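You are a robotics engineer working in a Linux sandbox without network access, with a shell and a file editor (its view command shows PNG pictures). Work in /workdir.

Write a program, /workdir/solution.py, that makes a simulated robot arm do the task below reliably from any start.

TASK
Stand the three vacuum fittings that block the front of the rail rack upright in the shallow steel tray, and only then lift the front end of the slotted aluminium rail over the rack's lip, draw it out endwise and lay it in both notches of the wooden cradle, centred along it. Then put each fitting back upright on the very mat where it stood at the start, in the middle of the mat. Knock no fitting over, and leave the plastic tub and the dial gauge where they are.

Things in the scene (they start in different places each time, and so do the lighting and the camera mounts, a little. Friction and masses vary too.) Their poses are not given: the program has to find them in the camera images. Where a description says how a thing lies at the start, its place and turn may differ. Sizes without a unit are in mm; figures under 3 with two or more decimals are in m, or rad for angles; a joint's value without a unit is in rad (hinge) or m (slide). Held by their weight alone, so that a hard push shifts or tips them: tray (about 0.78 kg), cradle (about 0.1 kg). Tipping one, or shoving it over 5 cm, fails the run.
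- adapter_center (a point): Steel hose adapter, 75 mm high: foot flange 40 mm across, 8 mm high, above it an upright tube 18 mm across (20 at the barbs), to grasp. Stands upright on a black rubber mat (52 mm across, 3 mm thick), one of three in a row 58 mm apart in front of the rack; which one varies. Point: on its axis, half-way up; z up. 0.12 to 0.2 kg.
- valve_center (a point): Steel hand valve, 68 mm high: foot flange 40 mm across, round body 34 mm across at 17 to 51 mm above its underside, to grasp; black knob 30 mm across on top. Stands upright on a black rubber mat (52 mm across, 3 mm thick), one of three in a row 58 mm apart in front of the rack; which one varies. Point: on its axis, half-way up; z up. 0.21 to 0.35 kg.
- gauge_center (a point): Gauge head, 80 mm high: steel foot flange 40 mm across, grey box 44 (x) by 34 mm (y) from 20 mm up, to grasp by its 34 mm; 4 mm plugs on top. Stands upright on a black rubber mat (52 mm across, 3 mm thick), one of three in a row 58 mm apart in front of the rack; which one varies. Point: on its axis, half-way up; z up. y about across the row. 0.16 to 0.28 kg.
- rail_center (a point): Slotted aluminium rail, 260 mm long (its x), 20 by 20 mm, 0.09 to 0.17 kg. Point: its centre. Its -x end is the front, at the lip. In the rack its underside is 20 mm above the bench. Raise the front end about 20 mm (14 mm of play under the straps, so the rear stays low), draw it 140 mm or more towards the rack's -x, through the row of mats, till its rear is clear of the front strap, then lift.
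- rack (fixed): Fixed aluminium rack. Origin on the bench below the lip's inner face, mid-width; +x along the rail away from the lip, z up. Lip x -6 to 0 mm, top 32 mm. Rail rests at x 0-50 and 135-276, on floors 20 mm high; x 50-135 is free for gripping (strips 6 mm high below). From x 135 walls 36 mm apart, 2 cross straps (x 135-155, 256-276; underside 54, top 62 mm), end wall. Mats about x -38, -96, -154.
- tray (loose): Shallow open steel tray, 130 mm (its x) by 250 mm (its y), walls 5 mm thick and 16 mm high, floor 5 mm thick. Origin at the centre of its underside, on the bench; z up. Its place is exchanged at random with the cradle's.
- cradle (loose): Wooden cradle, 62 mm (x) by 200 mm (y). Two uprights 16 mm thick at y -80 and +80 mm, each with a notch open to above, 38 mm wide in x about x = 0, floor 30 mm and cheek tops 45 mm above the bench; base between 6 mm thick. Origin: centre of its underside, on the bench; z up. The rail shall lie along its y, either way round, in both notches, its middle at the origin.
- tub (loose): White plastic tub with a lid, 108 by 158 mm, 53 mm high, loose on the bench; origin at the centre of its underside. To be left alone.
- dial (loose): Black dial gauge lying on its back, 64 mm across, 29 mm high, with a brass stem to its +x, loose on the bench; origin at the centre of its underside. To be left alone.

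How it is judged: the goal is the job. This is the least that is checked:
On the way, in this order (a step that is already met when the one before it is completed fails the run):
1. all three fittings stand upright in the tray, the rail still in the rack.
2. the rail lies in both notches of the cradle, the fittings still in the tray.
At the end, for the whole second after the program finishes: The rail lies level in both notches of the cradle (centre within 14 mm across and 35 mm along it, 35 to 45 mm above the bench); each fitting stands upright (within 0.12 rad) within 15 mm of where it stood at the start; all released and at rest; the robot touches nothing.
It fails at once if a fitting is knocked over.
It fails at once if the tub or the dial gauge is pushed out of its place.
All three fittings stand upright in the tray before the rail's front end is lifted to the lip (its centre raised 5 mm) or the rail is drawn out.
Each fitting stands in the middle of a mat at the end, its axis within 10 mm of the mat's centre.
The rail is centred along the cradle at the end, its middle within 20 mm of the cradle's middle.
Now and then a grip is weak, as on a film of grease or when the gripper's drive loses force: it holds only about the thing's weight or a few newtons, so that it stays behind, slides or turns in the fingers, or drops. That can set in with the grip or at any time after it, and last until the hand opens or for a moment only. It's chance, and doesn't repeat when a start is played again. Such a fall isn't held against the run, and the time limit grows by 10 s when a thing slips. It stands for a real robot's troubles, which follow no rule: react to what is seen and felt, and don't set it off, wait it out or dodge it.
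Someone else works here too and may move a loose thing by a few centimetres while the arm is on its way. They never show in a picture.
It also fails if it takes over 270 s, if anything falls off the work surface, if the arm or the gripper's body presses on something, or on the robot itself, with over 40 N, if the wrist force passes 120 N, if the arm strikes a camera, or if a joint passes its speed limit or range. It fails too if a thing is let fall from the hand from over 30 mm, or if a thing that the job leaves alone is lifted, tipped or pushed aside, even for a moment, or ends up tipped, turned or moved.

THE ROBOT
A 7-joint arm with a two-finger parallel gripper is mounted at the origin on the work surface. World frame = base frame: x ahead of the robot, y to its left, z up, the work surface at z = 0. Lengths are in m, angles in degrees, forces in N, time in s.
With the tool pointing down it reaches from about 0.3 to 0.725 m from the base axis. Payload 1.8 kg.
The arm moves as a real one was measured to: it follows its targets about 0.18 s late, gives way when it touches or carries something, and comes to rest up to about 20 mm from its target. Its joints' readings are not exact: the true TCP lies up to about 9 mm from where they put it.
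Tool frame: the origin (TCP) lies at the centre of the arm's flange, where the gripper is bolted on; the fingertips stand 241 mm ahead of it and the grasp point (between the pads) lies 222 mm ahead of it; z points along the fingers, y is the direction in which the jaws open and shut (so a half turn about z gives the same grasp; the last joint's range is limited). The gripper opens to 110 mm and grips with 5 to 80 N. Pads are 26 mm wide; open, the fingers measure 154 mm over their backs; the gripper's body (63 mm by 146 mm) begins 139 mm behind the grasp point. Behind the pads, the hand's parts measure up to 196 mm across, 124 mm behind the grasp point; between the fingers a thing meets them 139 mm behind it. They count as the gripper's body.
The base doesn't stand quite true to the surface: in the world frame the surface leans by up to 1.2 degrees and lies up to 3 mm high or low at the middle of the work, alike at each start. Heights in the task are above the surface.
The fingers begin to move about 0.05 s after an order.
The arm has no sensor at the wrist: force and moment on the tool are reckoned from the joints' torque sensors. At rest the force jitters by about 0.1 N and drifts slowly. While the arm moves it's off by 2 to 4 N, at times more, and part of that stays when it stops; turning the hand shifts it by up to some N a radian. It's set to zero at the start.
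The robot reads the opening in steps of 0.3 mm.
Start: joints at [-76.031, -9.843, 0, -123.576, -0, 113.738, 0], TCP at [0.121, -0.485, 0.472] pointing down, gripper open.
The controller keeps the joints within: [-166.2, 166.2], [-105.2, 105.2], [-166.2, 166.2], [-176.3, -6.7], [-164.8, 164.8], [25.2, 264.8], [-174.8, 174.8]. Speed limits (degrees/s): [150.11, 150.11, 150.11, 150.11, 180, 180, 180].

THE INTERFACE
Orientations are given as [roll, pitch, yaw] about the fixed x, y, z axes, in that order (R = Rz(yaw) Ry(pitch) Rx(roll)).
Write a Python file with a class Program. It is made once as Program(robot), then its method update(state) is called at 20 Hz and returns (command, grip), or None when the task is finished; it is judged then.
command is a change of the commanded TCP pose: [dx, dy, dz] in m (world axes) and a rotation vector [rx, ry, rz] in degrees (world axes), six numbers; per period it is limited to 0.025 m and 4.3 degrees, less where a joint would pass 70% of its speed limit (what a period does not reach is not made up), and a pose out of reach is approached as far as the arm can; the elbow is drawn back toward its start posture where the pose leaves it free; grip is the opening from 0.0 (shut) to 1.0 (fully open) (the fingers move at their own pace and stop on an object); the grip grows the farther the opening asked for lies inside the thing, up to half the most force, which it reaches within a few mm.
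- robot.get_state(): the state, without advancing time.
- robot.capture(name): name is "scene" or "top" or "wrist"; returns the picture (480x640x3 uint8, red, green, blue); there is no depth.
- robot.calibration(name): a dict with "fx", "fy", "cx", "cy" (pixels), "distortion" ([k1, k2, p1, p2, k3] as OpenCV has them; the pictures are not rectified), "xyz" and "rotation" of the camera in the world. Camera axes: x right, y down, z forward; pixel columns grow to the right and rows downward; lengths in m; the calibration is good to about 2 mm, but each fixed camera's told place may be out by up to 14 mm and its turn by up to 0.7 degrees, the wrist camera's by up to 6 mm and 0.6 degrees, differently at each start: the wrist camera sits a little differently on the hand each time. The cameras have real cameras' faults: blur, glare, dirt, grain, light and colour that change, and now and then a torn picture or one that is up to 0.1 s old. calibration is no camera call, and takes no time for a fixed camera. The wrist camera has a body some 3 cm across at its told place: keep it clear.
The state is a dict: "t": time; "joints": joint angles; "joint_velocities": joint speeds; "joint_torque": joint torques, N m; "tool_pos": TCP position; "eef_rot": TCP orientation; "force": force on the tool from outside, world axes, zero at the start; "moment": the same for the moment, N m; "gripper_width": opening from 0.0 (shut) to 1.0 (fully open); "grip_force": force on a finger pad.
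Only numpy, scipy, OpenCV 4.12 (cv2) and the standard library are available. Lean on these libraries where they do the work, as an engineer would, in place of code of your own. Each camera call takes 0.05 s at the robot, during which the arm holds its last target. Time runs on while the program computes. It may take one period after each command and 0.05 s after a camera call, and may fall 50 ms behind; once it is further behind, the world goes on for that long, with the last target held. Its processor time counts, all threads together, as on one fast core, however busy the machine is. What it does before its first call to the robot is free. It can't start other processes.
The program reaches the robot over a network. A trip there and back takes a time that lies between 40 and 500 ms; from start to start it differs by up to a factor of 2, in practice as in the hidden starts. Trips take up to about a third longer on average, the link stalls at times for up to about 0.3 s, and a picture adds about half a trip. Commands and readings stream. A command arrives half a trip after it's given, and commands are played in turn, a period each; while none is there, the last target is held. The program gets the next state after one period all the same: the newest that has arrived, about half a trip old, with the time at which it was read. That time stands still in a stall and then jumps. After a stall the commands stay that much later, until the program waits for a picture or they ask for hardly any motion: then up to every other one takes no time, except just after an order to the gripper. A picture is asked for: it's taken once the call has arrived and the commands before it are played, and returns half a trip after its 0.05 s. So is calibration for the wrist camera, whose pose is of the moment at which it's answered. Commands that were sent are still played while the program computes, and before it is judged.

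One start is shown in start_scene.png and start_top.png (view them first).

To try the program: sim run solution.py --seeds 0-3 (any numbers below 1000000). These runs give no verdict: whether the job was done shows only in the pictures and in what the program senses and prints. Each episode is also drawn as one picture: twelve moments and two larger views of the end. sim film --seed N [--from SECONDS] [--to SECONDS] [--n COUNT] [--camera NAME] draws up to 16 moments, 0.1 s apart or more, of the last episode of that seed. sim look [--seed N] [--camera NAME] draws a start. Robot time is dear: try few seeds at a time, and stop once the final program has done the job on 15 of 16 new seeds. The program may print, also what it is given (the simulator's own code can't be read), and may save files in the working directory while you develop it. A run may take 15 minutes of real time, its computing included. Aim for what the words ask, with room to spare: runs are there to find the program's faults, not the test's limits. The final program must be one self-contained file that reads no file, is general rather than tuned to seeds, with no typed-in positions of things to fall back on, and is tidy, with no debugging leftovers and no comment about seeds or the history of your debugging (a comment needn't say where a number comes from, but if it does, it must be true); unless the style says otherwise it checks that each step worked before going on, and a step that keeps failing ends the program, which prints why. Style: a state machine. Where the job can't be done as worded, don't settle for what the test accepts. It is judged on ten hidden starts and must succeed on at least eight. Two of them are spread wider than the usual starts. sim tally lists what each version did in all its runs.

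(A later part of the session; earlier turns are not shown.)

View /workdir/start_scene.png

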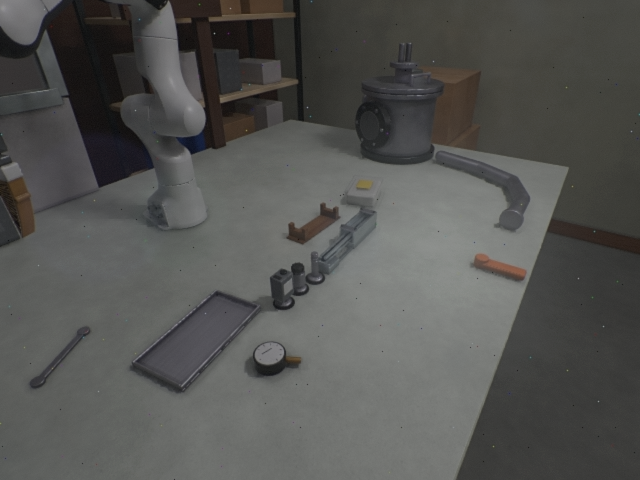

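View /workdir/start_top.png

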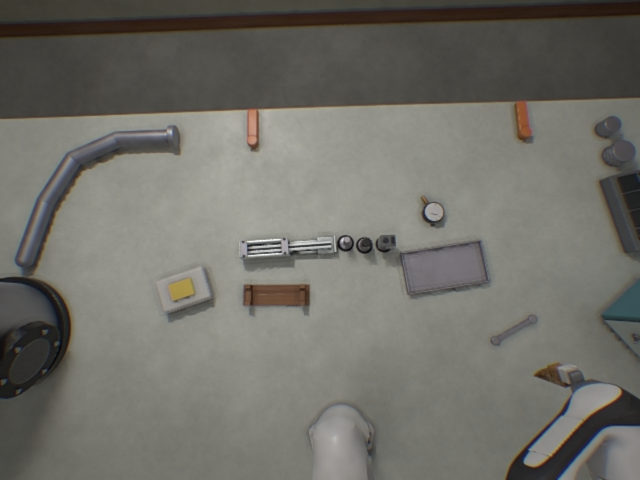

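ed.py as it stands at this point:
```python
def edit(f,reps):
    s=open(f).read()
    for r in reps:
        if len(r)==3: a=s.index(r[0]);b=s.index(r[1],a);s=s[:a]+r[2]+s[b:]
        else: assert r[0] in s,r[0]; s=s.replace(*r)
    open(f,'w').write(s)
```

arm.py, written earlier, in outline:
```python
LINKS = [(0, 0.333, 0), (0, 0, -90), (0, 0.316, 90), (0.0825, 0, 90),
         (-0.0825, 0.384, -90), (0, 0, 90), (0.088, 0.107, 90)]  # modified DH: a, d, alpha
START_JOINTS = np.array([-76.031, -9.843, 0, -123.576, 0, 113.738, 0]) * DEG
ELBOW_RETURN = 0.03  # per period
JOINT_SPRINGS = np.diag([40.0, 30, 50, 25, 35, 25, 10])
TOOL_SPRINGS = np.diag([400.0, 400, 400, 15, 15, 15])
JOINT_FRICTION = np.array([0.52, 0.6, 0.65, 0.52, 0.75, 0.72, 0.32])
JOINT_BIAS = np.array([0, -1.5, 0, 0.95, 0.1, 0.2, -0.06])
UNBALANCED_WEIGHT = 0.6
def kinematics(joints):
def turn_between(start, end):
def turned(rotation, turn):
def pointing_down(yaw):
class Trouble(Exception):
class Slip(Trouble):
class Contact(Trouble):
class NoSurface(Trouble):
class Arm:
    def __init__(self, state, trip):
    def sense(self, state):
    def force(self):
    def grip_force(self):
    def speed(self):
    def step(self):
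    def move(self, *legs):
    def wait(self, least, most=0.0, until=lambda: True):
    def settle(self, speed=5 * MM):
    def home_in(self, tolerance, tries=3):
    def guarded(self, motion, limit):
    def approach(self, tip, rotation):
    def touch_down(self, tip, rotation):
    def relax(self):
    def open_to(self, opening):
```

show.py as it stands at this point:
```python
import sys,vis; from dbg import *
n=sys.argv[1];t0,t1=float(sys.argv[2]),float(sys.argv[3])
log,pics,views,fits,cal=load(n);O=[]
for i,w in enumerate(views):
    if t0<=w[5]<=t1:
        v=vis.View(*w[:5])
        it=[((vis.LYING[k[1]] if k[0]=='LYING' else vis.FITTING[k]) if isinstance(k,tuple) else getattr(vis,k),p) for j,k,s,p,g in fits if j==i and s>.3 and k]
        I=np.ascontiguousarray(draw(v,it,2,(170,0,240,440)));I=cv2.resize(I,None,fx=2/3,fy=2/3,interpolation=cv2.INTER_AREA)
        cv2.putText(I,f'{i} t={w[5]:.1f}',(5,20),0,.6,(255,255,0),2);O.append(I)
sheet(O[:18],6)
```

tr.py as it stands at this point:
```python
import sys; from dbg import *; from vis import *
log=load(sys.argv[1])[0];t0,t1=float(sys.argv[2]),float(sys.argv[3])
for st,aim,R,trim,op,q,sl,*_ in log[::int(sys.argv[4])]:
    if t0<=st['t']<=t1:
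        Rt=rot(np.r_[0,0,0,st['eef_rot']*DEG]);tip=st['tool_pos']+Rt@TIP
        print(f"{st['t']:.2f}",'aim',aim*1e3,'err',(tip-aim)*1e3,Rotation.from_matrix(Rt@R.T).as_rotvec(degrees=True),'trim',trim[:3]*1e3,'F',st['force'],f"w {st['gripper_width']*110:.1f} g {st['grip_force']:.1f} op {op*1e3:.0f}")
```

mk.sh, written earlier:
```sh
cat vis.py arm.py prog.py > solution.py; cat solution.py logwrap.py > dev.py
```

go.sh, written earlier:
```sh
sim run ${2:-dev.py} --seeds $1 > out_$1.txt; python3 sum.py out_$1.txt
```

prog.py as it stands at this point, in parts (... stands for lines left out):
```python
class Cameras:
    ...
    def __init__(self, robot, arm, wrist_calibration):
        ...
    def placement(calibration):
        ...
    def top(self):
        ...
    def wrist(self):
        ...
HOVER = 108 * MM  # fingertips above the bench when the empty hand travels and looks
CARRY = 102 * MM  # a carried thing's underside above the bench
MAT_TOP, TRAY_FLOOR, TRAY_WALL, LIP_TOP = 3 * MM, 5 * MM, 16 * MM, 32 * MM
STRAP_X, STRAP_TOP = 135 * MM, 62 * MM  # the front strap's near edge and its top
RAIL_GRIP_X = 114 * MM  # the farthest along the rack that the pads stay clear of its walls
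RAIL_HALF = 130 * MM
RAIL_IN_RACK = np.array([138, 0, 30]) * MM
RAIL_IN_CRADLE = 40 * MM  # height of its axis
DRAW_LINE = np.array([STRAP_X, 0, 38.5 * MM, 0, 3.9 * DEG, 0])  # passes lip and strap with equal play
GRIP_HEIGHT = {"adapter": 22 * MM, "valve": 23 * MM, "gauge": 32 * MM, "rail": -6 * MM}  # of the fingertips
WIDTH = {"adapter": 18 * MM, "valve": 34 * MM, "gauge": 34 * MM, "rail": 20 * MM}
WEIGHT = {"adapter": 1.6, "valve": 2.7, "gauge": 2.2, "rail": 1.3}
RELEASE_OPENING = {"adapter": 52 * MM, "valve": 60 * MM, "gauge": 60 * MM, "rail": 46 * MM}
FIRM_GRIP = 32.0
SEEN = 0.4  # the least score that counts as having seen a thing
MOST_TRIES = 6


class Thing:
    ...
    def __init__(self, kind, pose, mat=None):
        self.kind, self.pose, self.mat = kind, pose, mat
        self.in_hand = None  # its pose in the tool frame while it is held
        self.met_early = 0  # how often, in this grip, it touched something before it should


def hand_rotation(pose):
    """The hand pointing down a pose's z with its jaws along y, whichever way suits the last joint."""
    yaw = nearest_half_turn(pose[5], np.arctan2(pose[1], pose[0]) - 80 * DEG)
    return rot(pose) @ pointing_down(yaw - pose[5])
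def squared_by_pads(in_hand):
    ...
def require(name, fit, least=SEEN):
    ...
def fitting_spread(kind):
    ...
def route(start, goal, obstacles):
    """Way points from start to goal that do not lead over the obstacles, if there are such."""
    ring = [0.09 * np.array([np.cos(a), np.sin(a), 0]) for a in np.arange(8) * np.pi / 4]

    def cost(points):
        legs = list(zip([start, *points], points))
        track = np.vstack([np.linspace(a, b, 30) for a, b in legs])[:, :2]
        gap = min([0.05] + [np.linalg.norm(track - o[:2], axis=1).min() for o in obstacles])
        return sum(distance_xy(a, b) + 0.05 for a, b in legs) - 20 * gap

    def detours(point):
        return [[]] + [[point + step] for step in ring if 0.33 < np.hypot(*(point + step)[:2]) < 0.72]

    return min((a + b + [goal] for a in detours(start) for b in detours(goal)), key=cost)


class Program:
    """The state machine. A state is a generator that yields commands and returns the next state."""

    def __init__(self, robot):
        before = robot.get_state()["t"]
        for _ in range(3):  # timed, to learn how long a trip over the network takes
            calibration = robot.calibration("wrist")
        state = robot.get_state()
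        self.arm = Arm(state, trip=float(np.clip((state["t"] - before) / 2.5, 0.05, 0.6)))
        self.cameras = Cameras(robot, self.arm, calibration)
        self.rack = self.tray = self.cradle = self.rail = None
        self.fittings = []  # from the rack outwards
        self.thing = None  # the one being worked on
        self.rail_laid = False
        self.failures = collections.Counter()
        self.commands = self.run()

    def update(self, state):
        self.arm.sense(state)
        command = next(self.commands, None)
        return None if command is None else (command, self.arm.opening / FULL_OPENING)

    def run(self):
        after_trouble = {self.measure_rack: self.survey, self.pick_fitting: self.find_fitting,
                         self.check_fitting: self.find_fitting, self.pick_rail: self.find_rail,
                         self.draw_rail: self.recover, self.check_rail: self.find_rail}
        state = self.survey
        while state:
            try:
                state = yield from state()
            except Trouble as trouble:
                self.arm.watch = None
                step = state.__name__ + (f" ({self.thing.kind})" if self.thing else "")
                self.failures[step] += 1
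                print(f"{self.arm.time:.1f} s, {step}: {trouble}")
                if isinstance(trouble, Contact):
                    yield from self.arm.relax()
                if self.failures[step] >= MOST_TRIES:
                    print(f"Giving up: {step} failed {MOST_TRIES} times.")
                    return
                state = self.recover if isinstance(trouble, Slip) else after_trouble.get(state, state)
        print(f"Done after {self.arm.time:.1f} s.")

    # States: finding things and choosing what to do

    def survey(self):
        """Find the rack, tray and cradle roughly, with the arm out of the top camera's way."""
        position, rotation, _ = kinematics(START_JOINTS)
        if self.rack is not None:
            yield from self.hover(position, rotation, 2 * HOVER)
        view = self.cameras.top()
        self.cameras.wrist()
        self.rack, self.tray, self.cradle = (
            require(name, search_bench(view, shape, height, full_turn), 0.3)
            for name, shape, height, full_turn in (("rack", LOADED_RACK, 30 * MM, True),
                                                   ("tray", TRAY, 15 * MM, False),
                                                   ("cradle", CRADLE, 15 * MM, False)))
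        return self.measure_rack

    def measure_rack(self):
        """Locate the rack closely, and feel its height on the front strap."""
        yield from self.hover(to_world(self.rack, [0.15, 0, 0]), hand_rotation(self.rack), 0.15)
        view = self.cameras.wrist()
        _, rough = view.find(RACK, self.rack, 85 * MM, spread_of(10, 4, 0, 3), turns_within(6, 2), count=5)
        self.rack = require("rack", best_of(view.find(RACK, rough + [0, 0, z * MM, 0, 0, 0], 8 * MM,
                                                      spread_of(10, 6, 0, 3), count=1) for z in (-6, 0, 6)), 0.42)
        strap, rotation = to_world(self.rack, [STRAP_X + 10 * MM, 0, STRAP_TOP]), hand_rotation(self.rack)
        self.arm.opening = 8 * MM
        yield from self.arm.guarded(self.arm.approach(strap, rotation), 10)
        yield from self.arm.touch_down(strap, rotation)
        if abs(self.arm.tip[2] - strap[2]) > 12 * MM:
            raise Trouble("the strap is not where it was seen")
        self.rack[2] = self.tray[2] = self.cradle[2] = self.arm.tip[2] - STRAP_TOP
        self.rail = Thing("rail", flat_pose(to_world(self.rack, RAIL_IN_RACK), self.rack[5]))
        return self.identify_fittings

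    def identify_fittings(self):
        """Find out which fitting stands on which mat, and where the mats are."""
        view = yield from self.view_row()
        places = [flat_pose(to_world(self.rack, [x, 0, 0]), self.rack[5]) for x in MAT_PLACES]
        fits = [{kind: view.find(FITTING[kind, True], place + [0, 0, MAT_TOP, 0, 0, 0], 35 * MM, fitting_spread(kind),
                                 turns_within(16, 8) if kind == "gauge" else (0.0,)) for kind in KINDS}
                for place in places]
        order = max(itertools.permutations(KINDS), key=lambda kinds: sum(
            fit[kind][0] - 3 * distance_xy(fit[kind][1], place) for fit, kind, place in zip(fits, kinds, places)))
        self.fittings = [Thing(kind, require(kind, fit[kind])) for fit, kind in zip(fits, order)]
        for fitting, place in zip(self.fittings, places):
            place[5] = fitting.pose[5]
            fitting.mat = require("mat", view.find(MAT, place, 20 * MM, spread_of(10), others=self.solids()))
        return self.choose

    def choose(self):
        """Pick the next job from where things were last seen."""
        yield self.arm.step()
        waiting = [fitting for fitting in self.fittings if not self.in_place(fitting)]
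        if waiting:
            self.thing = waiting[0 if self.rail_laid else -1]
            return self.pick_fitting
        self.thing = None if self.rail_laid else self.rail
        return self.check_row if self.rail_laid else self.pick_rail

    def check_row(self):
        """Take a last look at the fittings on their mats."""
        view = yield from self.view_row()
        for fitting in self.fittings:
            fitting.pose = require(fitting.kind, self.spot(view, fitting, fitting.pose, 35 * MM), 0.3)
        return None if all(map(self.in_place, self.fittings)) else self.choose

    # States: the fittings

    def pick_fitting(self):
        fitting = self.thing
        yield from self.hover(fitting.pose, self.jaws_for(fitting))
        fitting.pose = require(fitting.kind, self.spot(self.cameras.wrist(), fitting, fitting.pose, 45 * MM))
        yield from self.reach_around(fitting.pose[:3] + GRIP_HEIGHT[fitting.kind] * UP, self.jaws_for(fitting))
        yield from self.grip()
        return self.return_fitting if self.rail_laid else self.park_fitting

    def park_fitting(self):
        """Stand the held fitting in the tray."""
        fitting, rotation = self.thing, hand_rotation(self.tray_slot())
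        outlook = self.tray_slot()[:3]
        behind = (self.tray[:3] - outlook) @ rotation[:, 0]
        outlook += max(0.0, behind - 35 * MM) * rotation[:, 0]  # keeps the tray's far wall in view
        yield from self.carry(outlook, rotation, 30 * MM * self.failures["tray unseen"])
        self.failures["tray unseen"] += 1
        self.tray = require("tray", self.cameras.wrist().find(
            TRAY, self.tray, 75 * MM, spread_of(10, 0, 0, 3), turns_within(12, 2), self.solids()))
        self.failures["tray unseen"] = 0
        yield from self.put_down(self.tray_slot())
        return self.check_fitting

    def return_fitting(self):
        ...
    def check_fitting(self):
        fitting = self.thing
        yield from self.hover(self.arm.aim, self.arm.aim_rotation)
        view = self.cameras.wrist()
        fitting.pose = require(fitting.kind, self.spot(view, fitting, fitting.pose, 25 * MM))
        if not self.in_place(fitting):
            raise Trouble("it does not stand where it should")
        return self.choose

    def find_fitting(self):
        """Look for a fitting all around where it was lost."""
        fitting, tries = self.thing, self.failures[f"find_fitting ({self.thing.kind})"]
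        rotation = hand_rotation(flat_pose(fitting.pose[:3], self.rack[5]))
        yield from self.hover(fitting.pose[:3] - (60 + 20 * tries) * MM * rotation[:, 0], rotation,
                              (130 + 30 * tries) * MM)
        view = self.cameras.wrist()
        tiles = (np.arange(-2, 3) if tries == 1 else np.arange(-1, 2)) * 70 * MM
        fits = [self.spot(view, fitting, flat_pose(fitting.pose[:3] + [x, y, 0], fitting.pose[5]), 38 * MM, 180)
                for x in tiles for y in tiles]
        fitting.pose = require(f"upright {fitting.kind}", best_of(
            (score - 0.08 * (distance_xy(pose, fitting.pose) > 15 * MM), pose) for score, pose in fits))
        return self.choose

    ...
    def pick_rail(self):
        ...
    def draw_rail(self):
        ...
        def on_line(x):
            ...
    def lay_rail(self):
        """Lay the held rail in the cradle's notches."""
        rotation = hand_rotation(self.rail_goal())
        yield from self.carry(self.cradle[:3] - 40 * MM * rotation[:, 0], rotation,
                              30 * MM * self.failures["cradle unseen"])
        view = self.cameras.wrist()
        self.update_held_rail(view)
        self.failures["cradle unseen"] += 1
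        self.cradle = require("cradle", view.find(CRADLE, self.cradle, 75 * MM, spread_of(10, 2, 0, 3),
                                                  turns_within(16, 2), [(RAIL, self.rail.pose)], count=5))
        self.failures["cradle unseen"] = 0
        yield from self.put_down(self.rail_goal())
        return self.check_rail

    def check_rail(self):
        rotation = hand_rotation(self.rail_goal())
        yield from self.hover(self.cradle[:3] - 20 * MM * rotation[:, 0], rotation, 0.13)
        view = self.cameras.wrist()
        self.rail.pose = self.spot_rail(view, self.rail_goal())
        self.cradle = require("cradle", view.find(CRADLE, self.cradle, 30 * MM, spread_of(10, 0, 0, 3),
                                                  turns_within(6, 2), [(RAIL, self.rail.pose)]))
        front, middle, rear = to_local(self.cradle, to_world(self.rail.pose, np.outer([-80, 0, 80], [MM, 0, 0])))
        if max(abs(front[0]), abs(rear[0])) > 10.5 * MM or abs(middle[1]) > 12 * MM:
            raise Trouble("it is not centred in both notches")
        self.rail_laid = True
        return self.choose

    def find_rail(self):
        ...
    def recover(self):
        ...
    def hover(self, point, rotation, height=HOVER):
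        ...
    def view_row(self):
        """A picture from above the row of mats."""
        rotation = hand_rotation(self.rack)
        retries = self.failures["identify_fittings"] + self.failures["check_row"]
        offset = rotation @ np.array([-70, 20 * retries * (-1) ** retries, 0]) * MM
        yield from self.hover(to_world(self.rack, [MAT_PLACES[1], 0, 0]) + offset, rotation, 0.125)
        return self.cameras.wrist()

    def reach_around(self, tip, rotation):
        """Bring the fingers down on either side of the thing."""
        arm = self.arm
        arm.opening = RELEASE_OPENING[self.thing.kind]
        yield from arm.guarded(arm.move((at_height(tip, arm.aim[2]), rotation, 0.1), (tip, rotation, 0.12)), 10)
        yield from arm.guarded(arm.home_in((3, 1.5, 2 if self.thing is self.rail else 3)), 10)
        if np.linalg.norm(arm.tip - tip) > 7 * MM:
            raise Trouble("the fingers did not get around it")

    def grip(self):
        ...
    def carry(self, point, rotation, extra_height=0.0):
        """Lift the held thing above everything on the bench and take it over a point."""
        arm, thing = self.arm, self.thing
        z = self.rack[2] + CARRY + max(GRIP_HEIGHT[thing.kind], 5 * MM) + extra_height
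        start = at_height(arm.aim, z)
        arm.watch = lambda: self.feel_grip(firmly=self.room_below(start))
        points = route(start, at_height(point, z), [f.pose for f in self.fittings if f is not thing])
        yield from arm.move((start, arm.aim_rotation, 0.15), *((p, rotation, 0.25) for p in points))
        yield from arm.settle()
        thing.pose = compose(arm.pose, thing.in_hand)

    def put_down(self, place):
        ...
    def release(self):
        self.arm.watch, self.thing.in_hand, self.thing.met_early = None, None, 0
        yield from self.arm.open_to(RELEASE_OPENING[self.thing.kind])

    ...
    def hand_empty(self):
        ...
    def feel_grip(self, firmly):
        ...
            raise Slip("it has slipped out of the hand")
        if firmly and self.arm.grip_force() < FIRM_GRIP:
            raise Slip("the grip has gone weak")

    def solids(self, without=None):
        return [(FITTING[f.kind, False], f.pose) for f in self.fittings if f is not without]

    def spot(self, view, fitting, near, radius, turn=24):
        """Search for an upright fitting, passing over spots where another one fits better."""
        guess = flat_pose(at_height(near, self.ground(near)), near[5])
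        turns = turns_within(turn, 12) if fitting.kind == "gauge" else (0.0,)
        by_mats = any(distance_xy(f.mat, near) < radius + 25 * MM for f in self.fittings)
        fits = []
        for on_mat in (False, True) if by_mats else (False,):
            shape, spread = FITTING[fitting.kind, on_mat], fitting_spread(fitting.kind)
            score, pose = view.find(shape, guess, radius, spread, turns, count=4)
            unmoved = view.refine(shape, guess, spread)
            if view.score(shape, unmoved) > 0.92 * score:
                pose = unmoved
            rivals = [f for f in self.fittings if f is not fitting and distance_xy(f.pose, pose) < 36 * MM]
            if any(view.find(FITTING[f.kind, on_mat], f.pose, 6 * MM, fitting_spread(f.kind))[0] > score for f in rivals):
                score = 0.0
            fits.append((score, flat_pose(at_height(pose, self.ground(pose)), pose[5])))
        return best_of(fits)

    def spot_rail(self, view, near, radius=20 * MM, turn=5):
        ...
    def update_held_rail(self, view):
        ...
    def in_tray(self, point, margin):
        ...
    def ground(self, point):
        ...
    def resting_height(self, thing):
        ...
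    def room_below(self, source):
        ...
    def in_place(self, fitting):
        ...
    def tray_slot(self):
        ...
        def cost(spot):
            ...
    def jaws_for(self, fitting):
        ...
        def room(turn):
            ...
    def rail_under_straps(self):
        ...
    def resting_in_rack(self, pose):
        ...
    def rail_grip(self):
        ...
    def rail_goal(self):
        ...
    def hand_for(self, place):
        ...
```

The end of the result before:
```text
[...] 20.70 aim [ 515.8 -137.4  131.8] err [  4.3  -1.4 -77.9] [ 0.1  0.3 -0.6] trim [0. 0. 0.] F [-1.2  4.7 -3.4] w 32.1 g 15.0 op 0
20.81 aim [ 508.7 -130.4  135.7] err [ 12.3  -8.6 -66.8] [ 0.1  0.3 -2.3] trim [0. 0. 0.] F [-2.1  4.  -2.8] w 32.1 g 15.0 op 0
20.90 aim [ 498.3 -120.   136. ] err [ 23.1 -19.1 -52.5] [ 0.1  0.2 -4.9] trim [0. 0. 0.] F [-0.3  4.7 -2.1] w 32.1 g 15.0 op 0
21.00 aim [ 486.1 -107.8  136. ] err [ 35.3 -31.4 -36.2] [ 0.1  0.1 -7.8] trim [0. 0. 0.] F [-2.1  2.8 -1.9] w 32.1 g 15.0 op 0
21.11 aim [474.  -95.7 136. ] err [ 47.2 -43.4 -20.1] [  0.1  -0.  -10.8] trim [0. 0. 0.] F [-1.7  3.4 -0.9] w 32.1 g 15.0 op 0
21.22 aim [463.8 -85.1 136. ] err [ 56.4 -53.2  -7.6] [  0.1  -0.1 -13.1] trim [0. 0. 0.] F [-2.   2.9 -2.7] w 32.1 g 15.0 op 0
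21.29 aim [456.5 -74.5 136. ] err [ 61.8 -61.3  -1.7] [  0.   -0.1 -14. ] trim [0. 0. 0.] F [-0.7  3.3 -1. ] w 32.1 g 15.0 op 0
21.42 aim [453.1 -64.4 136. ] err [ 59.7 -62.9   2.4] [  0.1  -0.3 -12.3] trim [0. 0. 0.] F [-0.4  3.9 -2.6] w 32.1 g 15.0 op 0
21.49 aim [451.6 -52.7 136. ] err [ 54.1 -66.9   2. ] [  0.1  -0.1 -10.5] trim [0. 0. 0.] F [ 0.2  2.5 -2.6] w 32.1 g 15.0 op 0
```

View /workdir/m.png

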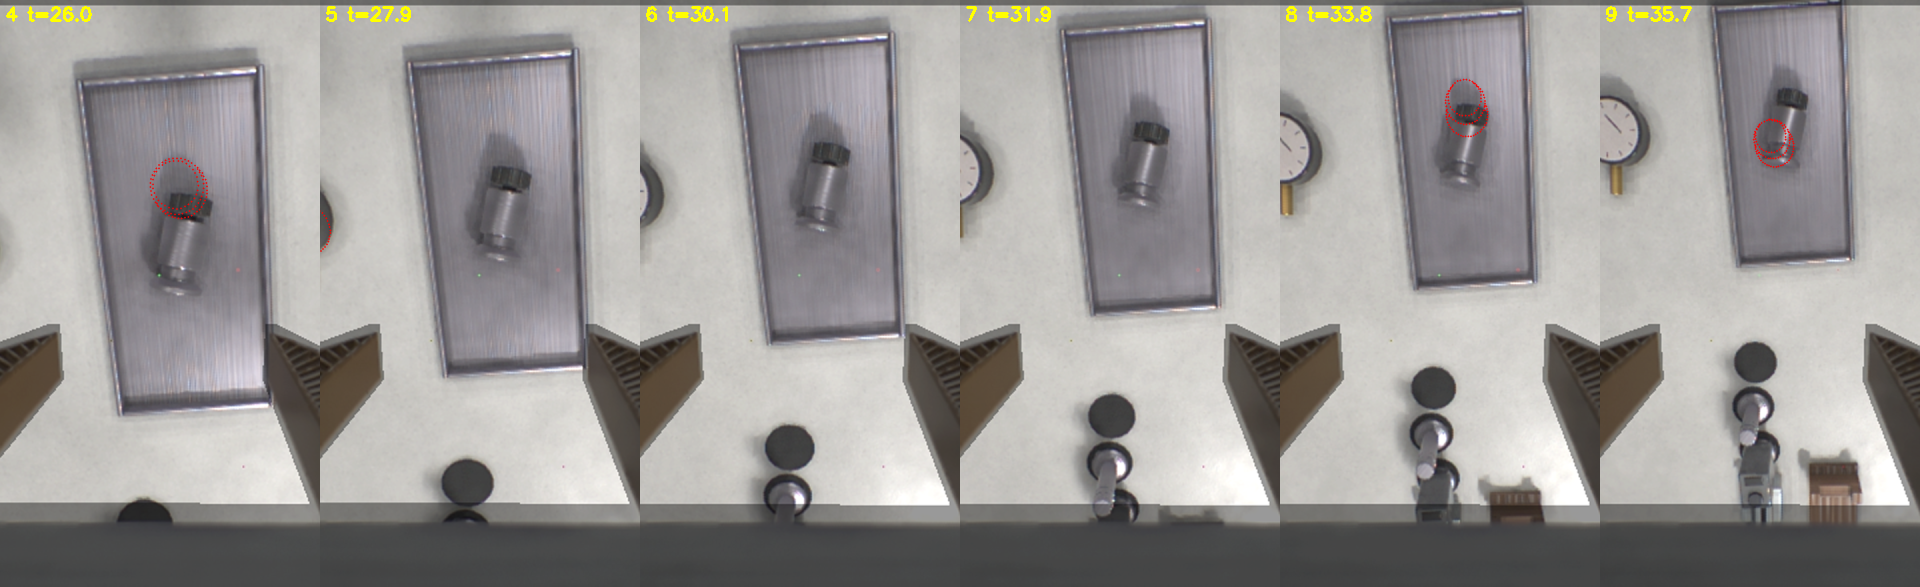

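```bash
cd /workdir; python3 - <<'E'
from ed import edit
edit('prog.py',[('''        yield from arm.move((start, arm.aim_rotation, 0.15), *((p, rotation, 0.25) for p in points))
''','''        yield from arm.move((start, arm.aim_rotation, 0.12))
        yield from arm.wait(0.1)
        yield from arm.move(*((p, rotation, 0.18) for p in points))
''')])
s=open('inject.py').read()
s=s[:s.index('PLAN = ')]+'''PLAN = {45608: [('gauge', 'z>45', 'weak'), ('rail', 'x<-38 and z<70', 'weak')],
        87805: [('valve', 'abs(y)>1.5 and x<-165 and z>100', 'drop'), ('rail', 'z>104 and abs(y)>50', 'drop')],
        58023: [('rail', 'z>100 and abs(y)>40', 'weak')]}
'''
open('inject.py','w').write(s)
E
sh mk.sh; cat dev.py inject.py > inj.py; python3 -c "import inj" && sh go.sh 5-7 inj.py
```

```text
seed 5: ran (176.32 s, 5.16 s of it while the program computed)
  : {'wrist_N': 9.44, 'joint_speed': 0.32}
    log 87805
    INJECT 21.9 ('valve', 'abs(y)>1.5 and x<-165 and z>100', 'drop')
    GRIP 22.30 force 15.8 width 31.8 z 126
    22.8 s, park_fitting (valve): it has slipped out of the hand
    GRIP 24.14 force 0.0 width 0.3 z 134
       26.8 upright valve 0.73 561.6 -128.6 2.8 0.0 0.0 85.8
       held rail -22.7 0.0 233.9 180.0 0.1 180.0 -> -23.7 -0.0 233.9 180.0 0.1 180.0
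    INJECT 95.9 ('rail', 'z>104 and abs(y)>50', 'drop')
    GRIP 96.26 force 15.0 width 18.4 z 109
    96.7 s, lay_rail (rail): it has slipped out of the hand
    GRIP 97.35 force 0.0 width 0.3 z 112
       held rail -0.9 -0.0 234.1 180.0 0.1 180.0 -> -3.9 -0.0 234.1 -180.0 0.1 180.0
    Done after 174.7 s.
    minscore {'rack': 0.47, 'tray': 0.81, 'cradle': 0.67, 'gauge': 0.68, 'adapter': 0.55, 'valve': 0.62, 'mat': 0.97, 'rail': 0.89} touch [-0.2, -0.2, -0.8, -0.9, 1.8, 0.8, 0.5, 0.2]
    final [[0.3, -1.1], [2.0, -3.2], [1.6, -2.0]] rail [ 2.4 -3.1]
seed 6: ran (184.97 s, 6.98 s of it while the program computed)
  : {'wrist_N': 10.44, 'joint_speed': 0.31}
    log 45608
    INJECT 20.4 ('gauge', 'z>45', 'weak')
    GRIP 20.42 force 15.0 width 32.1 z 69
    20.5 s, park_fitting (gauge): the grip has gone weak
    GRIP 24.01 force 15.0 width 32.1 z 38
       27.0 upright gauge 0.69 569.6 -146.0 5.4 0.0 0.0 91.8
    INJECT 92.3 ('rail', 'x<-38 and z<70', 'weak')
    GRIP 92.39 force 15.0 width 17.8 z 45
       held rail -23.3 0.0 234.0 180.0 0.4 180.0 -> -24.3 0.0 234.0 -180.0 0.4 180.0
    93.0 s, lay_rail (rail): the grip has gone weak
    GRIP 95.14 force 15.0 width 17.8 z 40
       held rail -6.6 0.0 233.9 180.0 0.1 180.0 -> -9.6 -0.0 233.9 -180.0 0.1 -180.0
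    122.4 s, pick_fitting (adapter): cannot see the adapter (score 0.38)
       124.3 upright adapter 0.54 473.9 136.8 7.4 0.0 0.0 98.8
    126.6 s, pick_fitting (adapter): cannot see the adapter (score 0.38)
       128.5 upright adapter 0.55 474.1 136.7 7.4 0.0 0.0 98.8
    Done after 183.4 s.
    minscore {'rack': 0.68, 'tray': 0.69, 'cradle': 0.62, 'adapter': 0.38, 'valve': 0.54, 'gauge': 0.56, 'mat': 0.92, 'rail': 0.82} touch [0.2, -0.7, -1.0, -1.3, 8.9, 0.9, 0.9, 0.5]
    final [[1.6, 1.5], [0.5, -1.2], [2.2, 0.8]] rail [ 2.8 -2.5]
seed 7: ran (173.64 s, 3.44 s of it while the program computed)
  : {'wrist_N': 8.58, 'joint_speed': 0.41}
    log 58023
       held rail -24.9 0.0 233.8 180.0 0.1 180.0 -> -25.9 -0.0 233.8 -180.0 0.1 180.0
       held rail -25.9 -0.0 233.8 -180.0 0.1 180.0 -> -25.9 -0.0 233.8 -180.0 0.1 180.0
    Done after 172.0 s.
3 run
    minscore {'rack': 0.64, 'tray': 0.81, 'cradle': 0.66, 'valve': 0.57, 'gauge': 0.65, 'adapter': 0.58, 'mat': 0.96, 'rail': 0.9} touch [-0.9, -2.2, -2.5, -2.8, -3.5, 2.6, 2.1, 1.7]
    final [[1.4, 1.7], [1.3, 1.1], [3.0, 2.0]] rail [2.2 1.3]
```

```bash
cd /workdir; python3 show.py 45608 92 132; grep -A75 "seed 6:" out_5-7.txt | grep -E "rail|cradle"; python3 tr.py 45608 105 109 6
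```

View /workdir/m.png

```text
       1.5 cradle 0.66 507.3 -296.2 0.0 0.0 0.0 175.1
       83.2 rail 0.88 593.3 144.3 32.4 0.0 0.0 86.2
    INJECT 92.3 ('rail', 'x<-38 and z<70', 'weak')
       held rail -23.3 0.0 234.0 180.0 0.4 180.0 -> -24.3 0.0 234.0 -180.0 0.4 180.0
    93.0 s, lay_rail (rail): the grip has gone weak
       98.5 rail 0.90 585.8 -7.3 27.4 0.0 0.0 88.6
       101.6 rail 0.82 593.6 5.1 27.4 0.0 0.0 84.5
       104.5 rail 0.93 588.0 -8.5 43.8 0.0 -11.0 86.7
       held rail -6.6 0.0 233.9 180.0 0.1 180.0 -> -9.6 -0.0 233.9 -180.0 0.1 -180.0
       111.6 cradle 0.80 506.2 -299.4 -4.9 0.0 0.0 174.7
       119.1 rail 0.89 509.4 -301.6 35.1 0.0 0.0 84.7
       119.1 cradle 0.62 506.6 -299.1 -4.9 0.0 0.0 174.8
       2.2 cradle 0.66 521.6 -379.2 0.0 0.0 0.0 168.9
105.04 aim [587.7 -13.7  96.2] err [ 2.4  2.6 13.8] [-9.5  0.3 -0.1] trim [-0.  0.  0.] F [0.1 2.2 0.8] w 55.3 g 0.0 op 46
105.33 aim [587.7 -13.7  62.1] err [ 0.4 -5.5 47.8] [-0.9 -0.2 -0.3] trim [-0.  0.  0.] F [-1.  -2.3  1.1] w 46.1 g 0.0 op 46
105.62 aim [587.7 -13.7  38.1] err [ 0.5 -3.3 50.5] [-0.3 -0.3 -0.1] trim [-0.  0.  0.] F [-0.7  0.5  1.1] w 46.1 g 0.0 op 46
105.87 aim [587.7 -13.7  36.7] err [-0.1  0.6 21.9] [-0.3 -0.1  0.1] trim [-0.  0.  0.] F [ 0.9  0.9 -0.1] w 46.1 g 0.0 op 46
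106.23 aim [587.7 -13.7  36.7] err [-0.5 -0.8 -1.5] [-0.3  0.1  0.1] trim [-0.  0.  0.] F [-0.9 -0.8 -0.4] w 46.1 g 0.0 op 46
106.53 aim [587.7 -13.7  36.7] err [ 0.1 -0.3 -1.3] [-0.2 -0.   0.1] trim [-0.  0.  0.] F [-1.   0.1  0.5] w 46.1 g 0.0 op 0
106.83 aim [587.7 -13.7  36.7] err [ 0.3  0.1 -1.2] [-0.1 -0.   0. ] trim [-0.  0.  0.] F [-0.2 -1.1  1. ] w 43.0 g 0.0 op 0
107.14 aim [587.7 -13.7  41.1] err [ 0.6  0.1 -5.5] [-0.1 -0.1 -0. ] trim [-0.  0.  0.] F [ 0.5 -1.2 -0.1] w 17.8 g 40.0 op 0
107.42 aim [587.7 -13.7  70. ] err [  0.6   0.4 -34.3] [ 0.  -0.1 -0. ] trim [-0.  0.  0.] F [ 0.4 -1.3 -0.6] w 17.8 g 40.0 op 0
107.74 aim [587.7 -13.7 101.7] err [  0.4   0.5 -61.3] [-0.1  0.1  0.1] trim [-0.  0.  0.] F [ 0.8 -0.4 -2.1] w 17.8 g 40.0 op 0
108.03 aim [587.7 -13.7 109.4] err [  2.6   0.2 -38.2] [-0.1  0.1  0.1] trim [-0.  0.  0.] F [-0.1 -0.7 -0.5] w 17.8 g 40.0 op 0
108.34 aim [587.7 -13.7 109.4] err [ 2.3  0.2 -3.9] [-0.1 -0.1  0. ] trim [-0.  0.  0.] F [ 0.9 -0.3 -0.5] w 17.8 g 40.0 op 0
108.64 aim [584.3 -24.5 109.4] err [ 4.9 10.7  1.8] [ 0.4 -0.2  0.1] trim [-0.  0.  0.] F [ 0.2  0.1 -1. ] w 17.8 g 40.0 op 0
108.94 aim [574.7 -54.9 109.4] err [14.  38.6  1.5] [ 1.6 -0.2  0.3] trim [-0.  0.  0.] F [ 1.  -0.8 -0.4] w 17.8 g 40.0 op 0
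```

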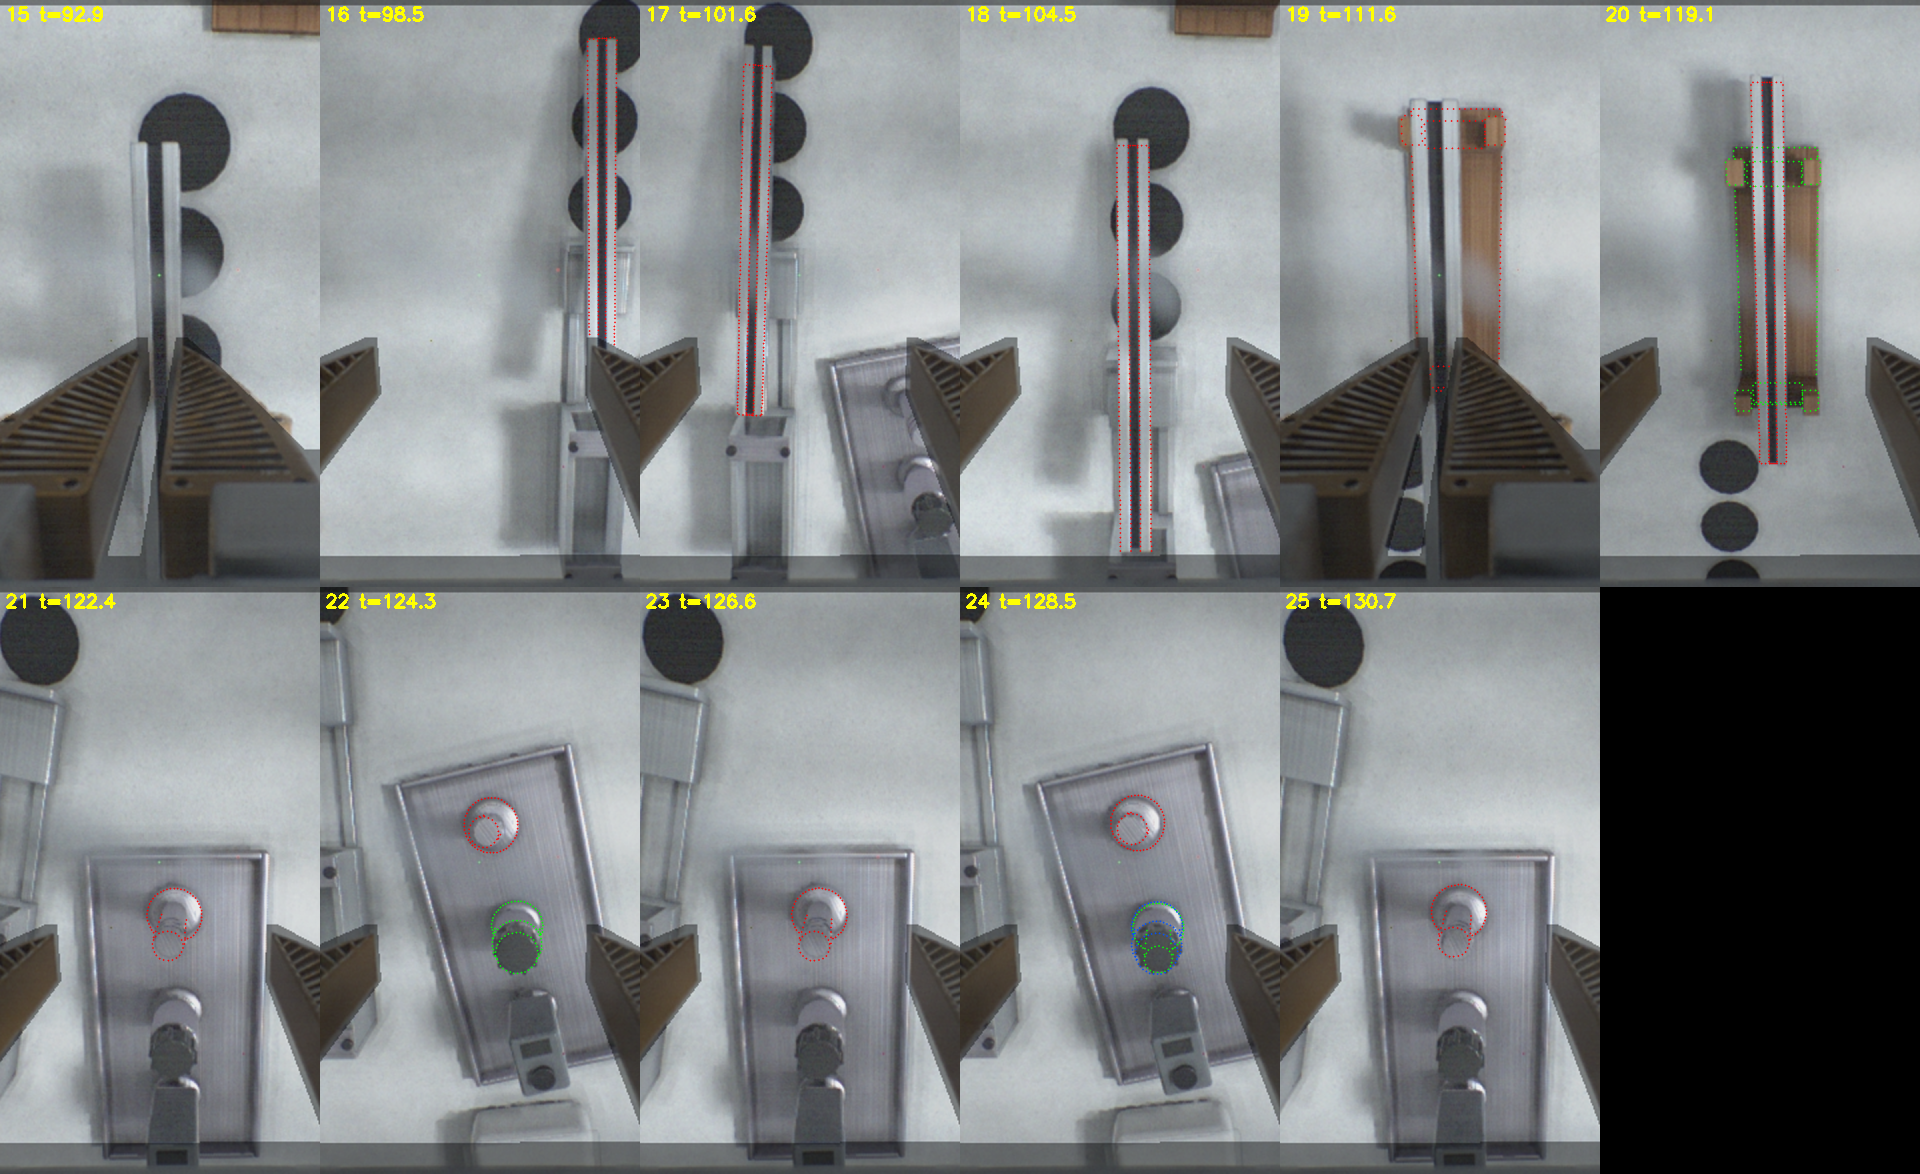

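```bash
cd /workdir; python3 - <<'E'
from ed import edit
edit('prog.py',[
('RELEASE_OPENING = {','REACH_OPENING = {'),('arm.opening = RELEASE_OPENING','arm.opening = REACH_OPENING'),
('open_to(RELEASE_OPENING[self.thing.kind])','open_to(WIDTH[self.thing.kind] + 18 * MM)'),
('spread_of(10, 2, 0, 3)','spread_of(10, 0, 0, 3)'),
('''        self.failures["tray unseen"] += 1
''',''),('''        self.failures["tray unseen"] = 0
''',''),('''        self.failures["cradle unseen"] += 1
''',''),('''        self.failures["cradle unseen"] = 0
''',''),
('30 * MM * self.failures["tray unseen"]','20 * MM * self.retries'),
(''',
                              30 * MM * self.failures["cradle unseen"]''',', 20 * MM * self.retries'),
('''        self.commands = self.run()''','''        self.retries = 0  # how often the present step has failed
        self.commands = self.run()'''),
('''            try:
                state = yield''','''                self.failures[step] += 1''','''            step = state.__name__ + (f" ({self.thing.kind})" if self.thing else "")
            self.retries = self.failures[step]
            try:
                state = yield from state()
            except Trouble as trouble:
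                self.arm.watch = None
'''),
('self.check_rail: self.find_rail}','self.check_rail: self.find_rail,\n                         self.check_row: self.choose}'),
('''        retries = self.failures["identify''','''        yield from self.hover(to_world(self.rack, [MAT''','''        offset = rotation @ np.array([-70, 15 * self.retries * (-1) ** self.retries, 0]) * MM
'''),
('''            fitting.pose = require(fitting.kind, self.spot(view, fitting, fitting.pose, 35''','    # States: the fittings','''            self.locate(view, fitting, 35 * MM)
            if not self.in_place(fitting):
                raise Trouble(f"the {fitting.kind} is not in the middle of its mat")
        return None

'''),
('fitting.pose = require(fitting.kind, self.spot(self.cameras.wrist(), fitting, fitting.pose, 45 * MM))','self.locate(self.cameras.wrist(), fitting, 45 * MM)'),
('''        view = self.cameras.wrist()
        fitting.pose = require(fitting.kind, self.spot(view, fitting, fitting.pose, 25 * MM))''','''        self.locate(self.cameras.wrist(), fitting, 25 * MM)'''),
('''        fitting, tries = self.thing''','''        return self.choose''','''        fitting = self.thing
        rotation = hand_rotation(flat_pose(fitting.pose[:3], self.rack[5]))
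        yield from self.hover(fitting.pose[:3] - (60 + 20 * self.retries) * MM * rotation[:, 0], rotation,
                              (130 + 30 * self.retries) * MM)
        view = self.cameras.wrist()
        tiles = (np.arange(-2, 3) if self.retries else np.arange(-1, 2)) * 70 * MM
        fitting.accept(self.spot(view, fitting, fitting.pose + [x, y, 0, 0, 0, 0], 38 * MM, turn=180)
                       for x in tiles for y in tiles)
'''),
('''before it should
''','''before it should

    def accept(self, fits):
        """Take the best (score, pose) fit; one that says the thing has moved has to be clearer."""
        self.pose = require(self.kind, best_of(
            (score + (0.1 if distance_xy(pose, self.pose) < 7 * MM else -0.05), pose) for score, pose in fits))
'''),
('''    def spot(self''','''    def locate(self, view, fitting, radius):
        fitting.accept([self.spot(view, fitting, fitting.pose, radius)])

    def spot(self'''),
])
E
sh mk.sh; python3 -c "import dev" && sh go.sh 107,116,105,170
```

```text
seed 107: ran (164.06 s, 3.58 s of it while the program computed)
  : {'wrist_N': 9.28, 'joint_speed': 0.38}
    log 54409
       held rail -28.2 0.0 233.9 180.0 0.2 180.0 -> -29.2 -0.0 233.9 180.0 0.2 180.0
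       held rail -29.2 -0.0 233.9 180.0 0.2 180.0 -> -30.2 -0.0 233.9 -180.0 0.2 -180.0
    Done after 162.4 s.
    minscore {'rack': 0.66, 'tray': 0.74, 'cradle': 0.67, 'gauge': 0.72, 'adapter': 0.59, 'valve': 0.65, 'mat': 0.87, 'rail': 0.91} touch [1.5, -1.7, -2.5, -3.0, -1.1, 2.6, 2.0, 1.7]
    final [[1.0, 1.2], [2.3, 1.8], [2.2, -0.4]] rail [ 2.4 -0.9]
seed 116: ran (177.76 s, 3.56 s of it while the program computed)
  : {'wrist_N': 8.55, 'joint_speed': 0.35}
    log 19235
       held rail -21.0 0.0 235.6 180.0 0.1 180.0 -> -22.0 -0.0 235.6 180.0 0.1 -180.0
       held rail -22.0 -0.0 235.6 180.0 0.1 -180.0 -> -23.0 -0.0 235.6 180.0 0.1 -180.0
    Done after 176.1 s.
    minscore {'rack': 0.69, 'tray': 0.73, 'cradle': 0.68, 'gauge': 0.6, 'adapter': 0.66, 'valve': 0.68, 'mat': 0.88, 'rail': 0.94} touch [-0.7, -0.3, -0.8, -0.4, -1.9, 0.4, 0.6, 0.2]
    final [[-0.5, -2.5], [1.9, -3.8], [2.4, -3.0]] rail [ 3.2 -1.1]
seed 105: ran (166.3 s, 4.94 s of it while the program computed)
  : {'wrist_N': 7.7, 'joint_speed': 0.37}; upsets: ['tray was moved 29 mm at 22.6 s']
    log 46198
    75.2 s, draw_rail (rail): the grip has gone weak
    GRIP 75.22 force 25.8 width 17.8 z 31
    GRIP 77.08 force 25.0 width 17.8 z 29
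       held rail -26.8 -0.0 233.9 180.0 -0.0 180.0 -> -27.8 -0.0 233.9 180.0 -0.0 -180.0
       held rail -27.8 -0.0 233.9 180.0 -0.0 -180.0 -> -28.8 0.0 233.9 180.0 -0.0 -180.0
    Done after 164.7 s.
    minscore {'rack': 0.65, 'tray': 0.77, 'cradle': 0.69, 'valve': 0.65, 'adapter': 0.75, 'gauge': 0.77, 'mat': 0.88, 'rail': 0.89} touch [0.1, 0.5, -0.3, -0.0, -1.9, -0.0, -0.2, -0.5]
    final [[-0.4, -1.6], [1.4, -0.8], [1.0, -0.3]] rail [ 2.2 -0.3]
seed 170: ran (154.46 s, 4.86 s of it while the program computed)
  : {'wrist_N': 7.45, 'joint_speed': 0.35}
    log 53824
    70.2 s, pick_rail (rail): poor grip: 18 mm wide, 24 N
       held rail -22.7 -0.0 233.9 180.0 0.0 180.0 -> -24.7 0.0 233.9 180.0 0.0 180.0
       held rail -24.7 0.0 233.9 180.0 0.0 180.0 -> -24.7 0.0 233.9 180.0 0.0 180.0
    Done after 152.9 s.
4 run
    minscore {'rack': 0.49, 'tray': 0.73, 'cradle': 0.66, 'valve': 0.62, 'gauge': 0.67, 'adapter': 0.55, 'mat': 0.97, 'rail': 0.91} touch [-3.3, -1.1, -1.4, -1.8, -1.7, 1.8, 1.4, 0.9]
    final [[0.3, -1.0], [0.4, -0.2], [0.3, -3.8]] rail [ 1.7 -1.9]
```

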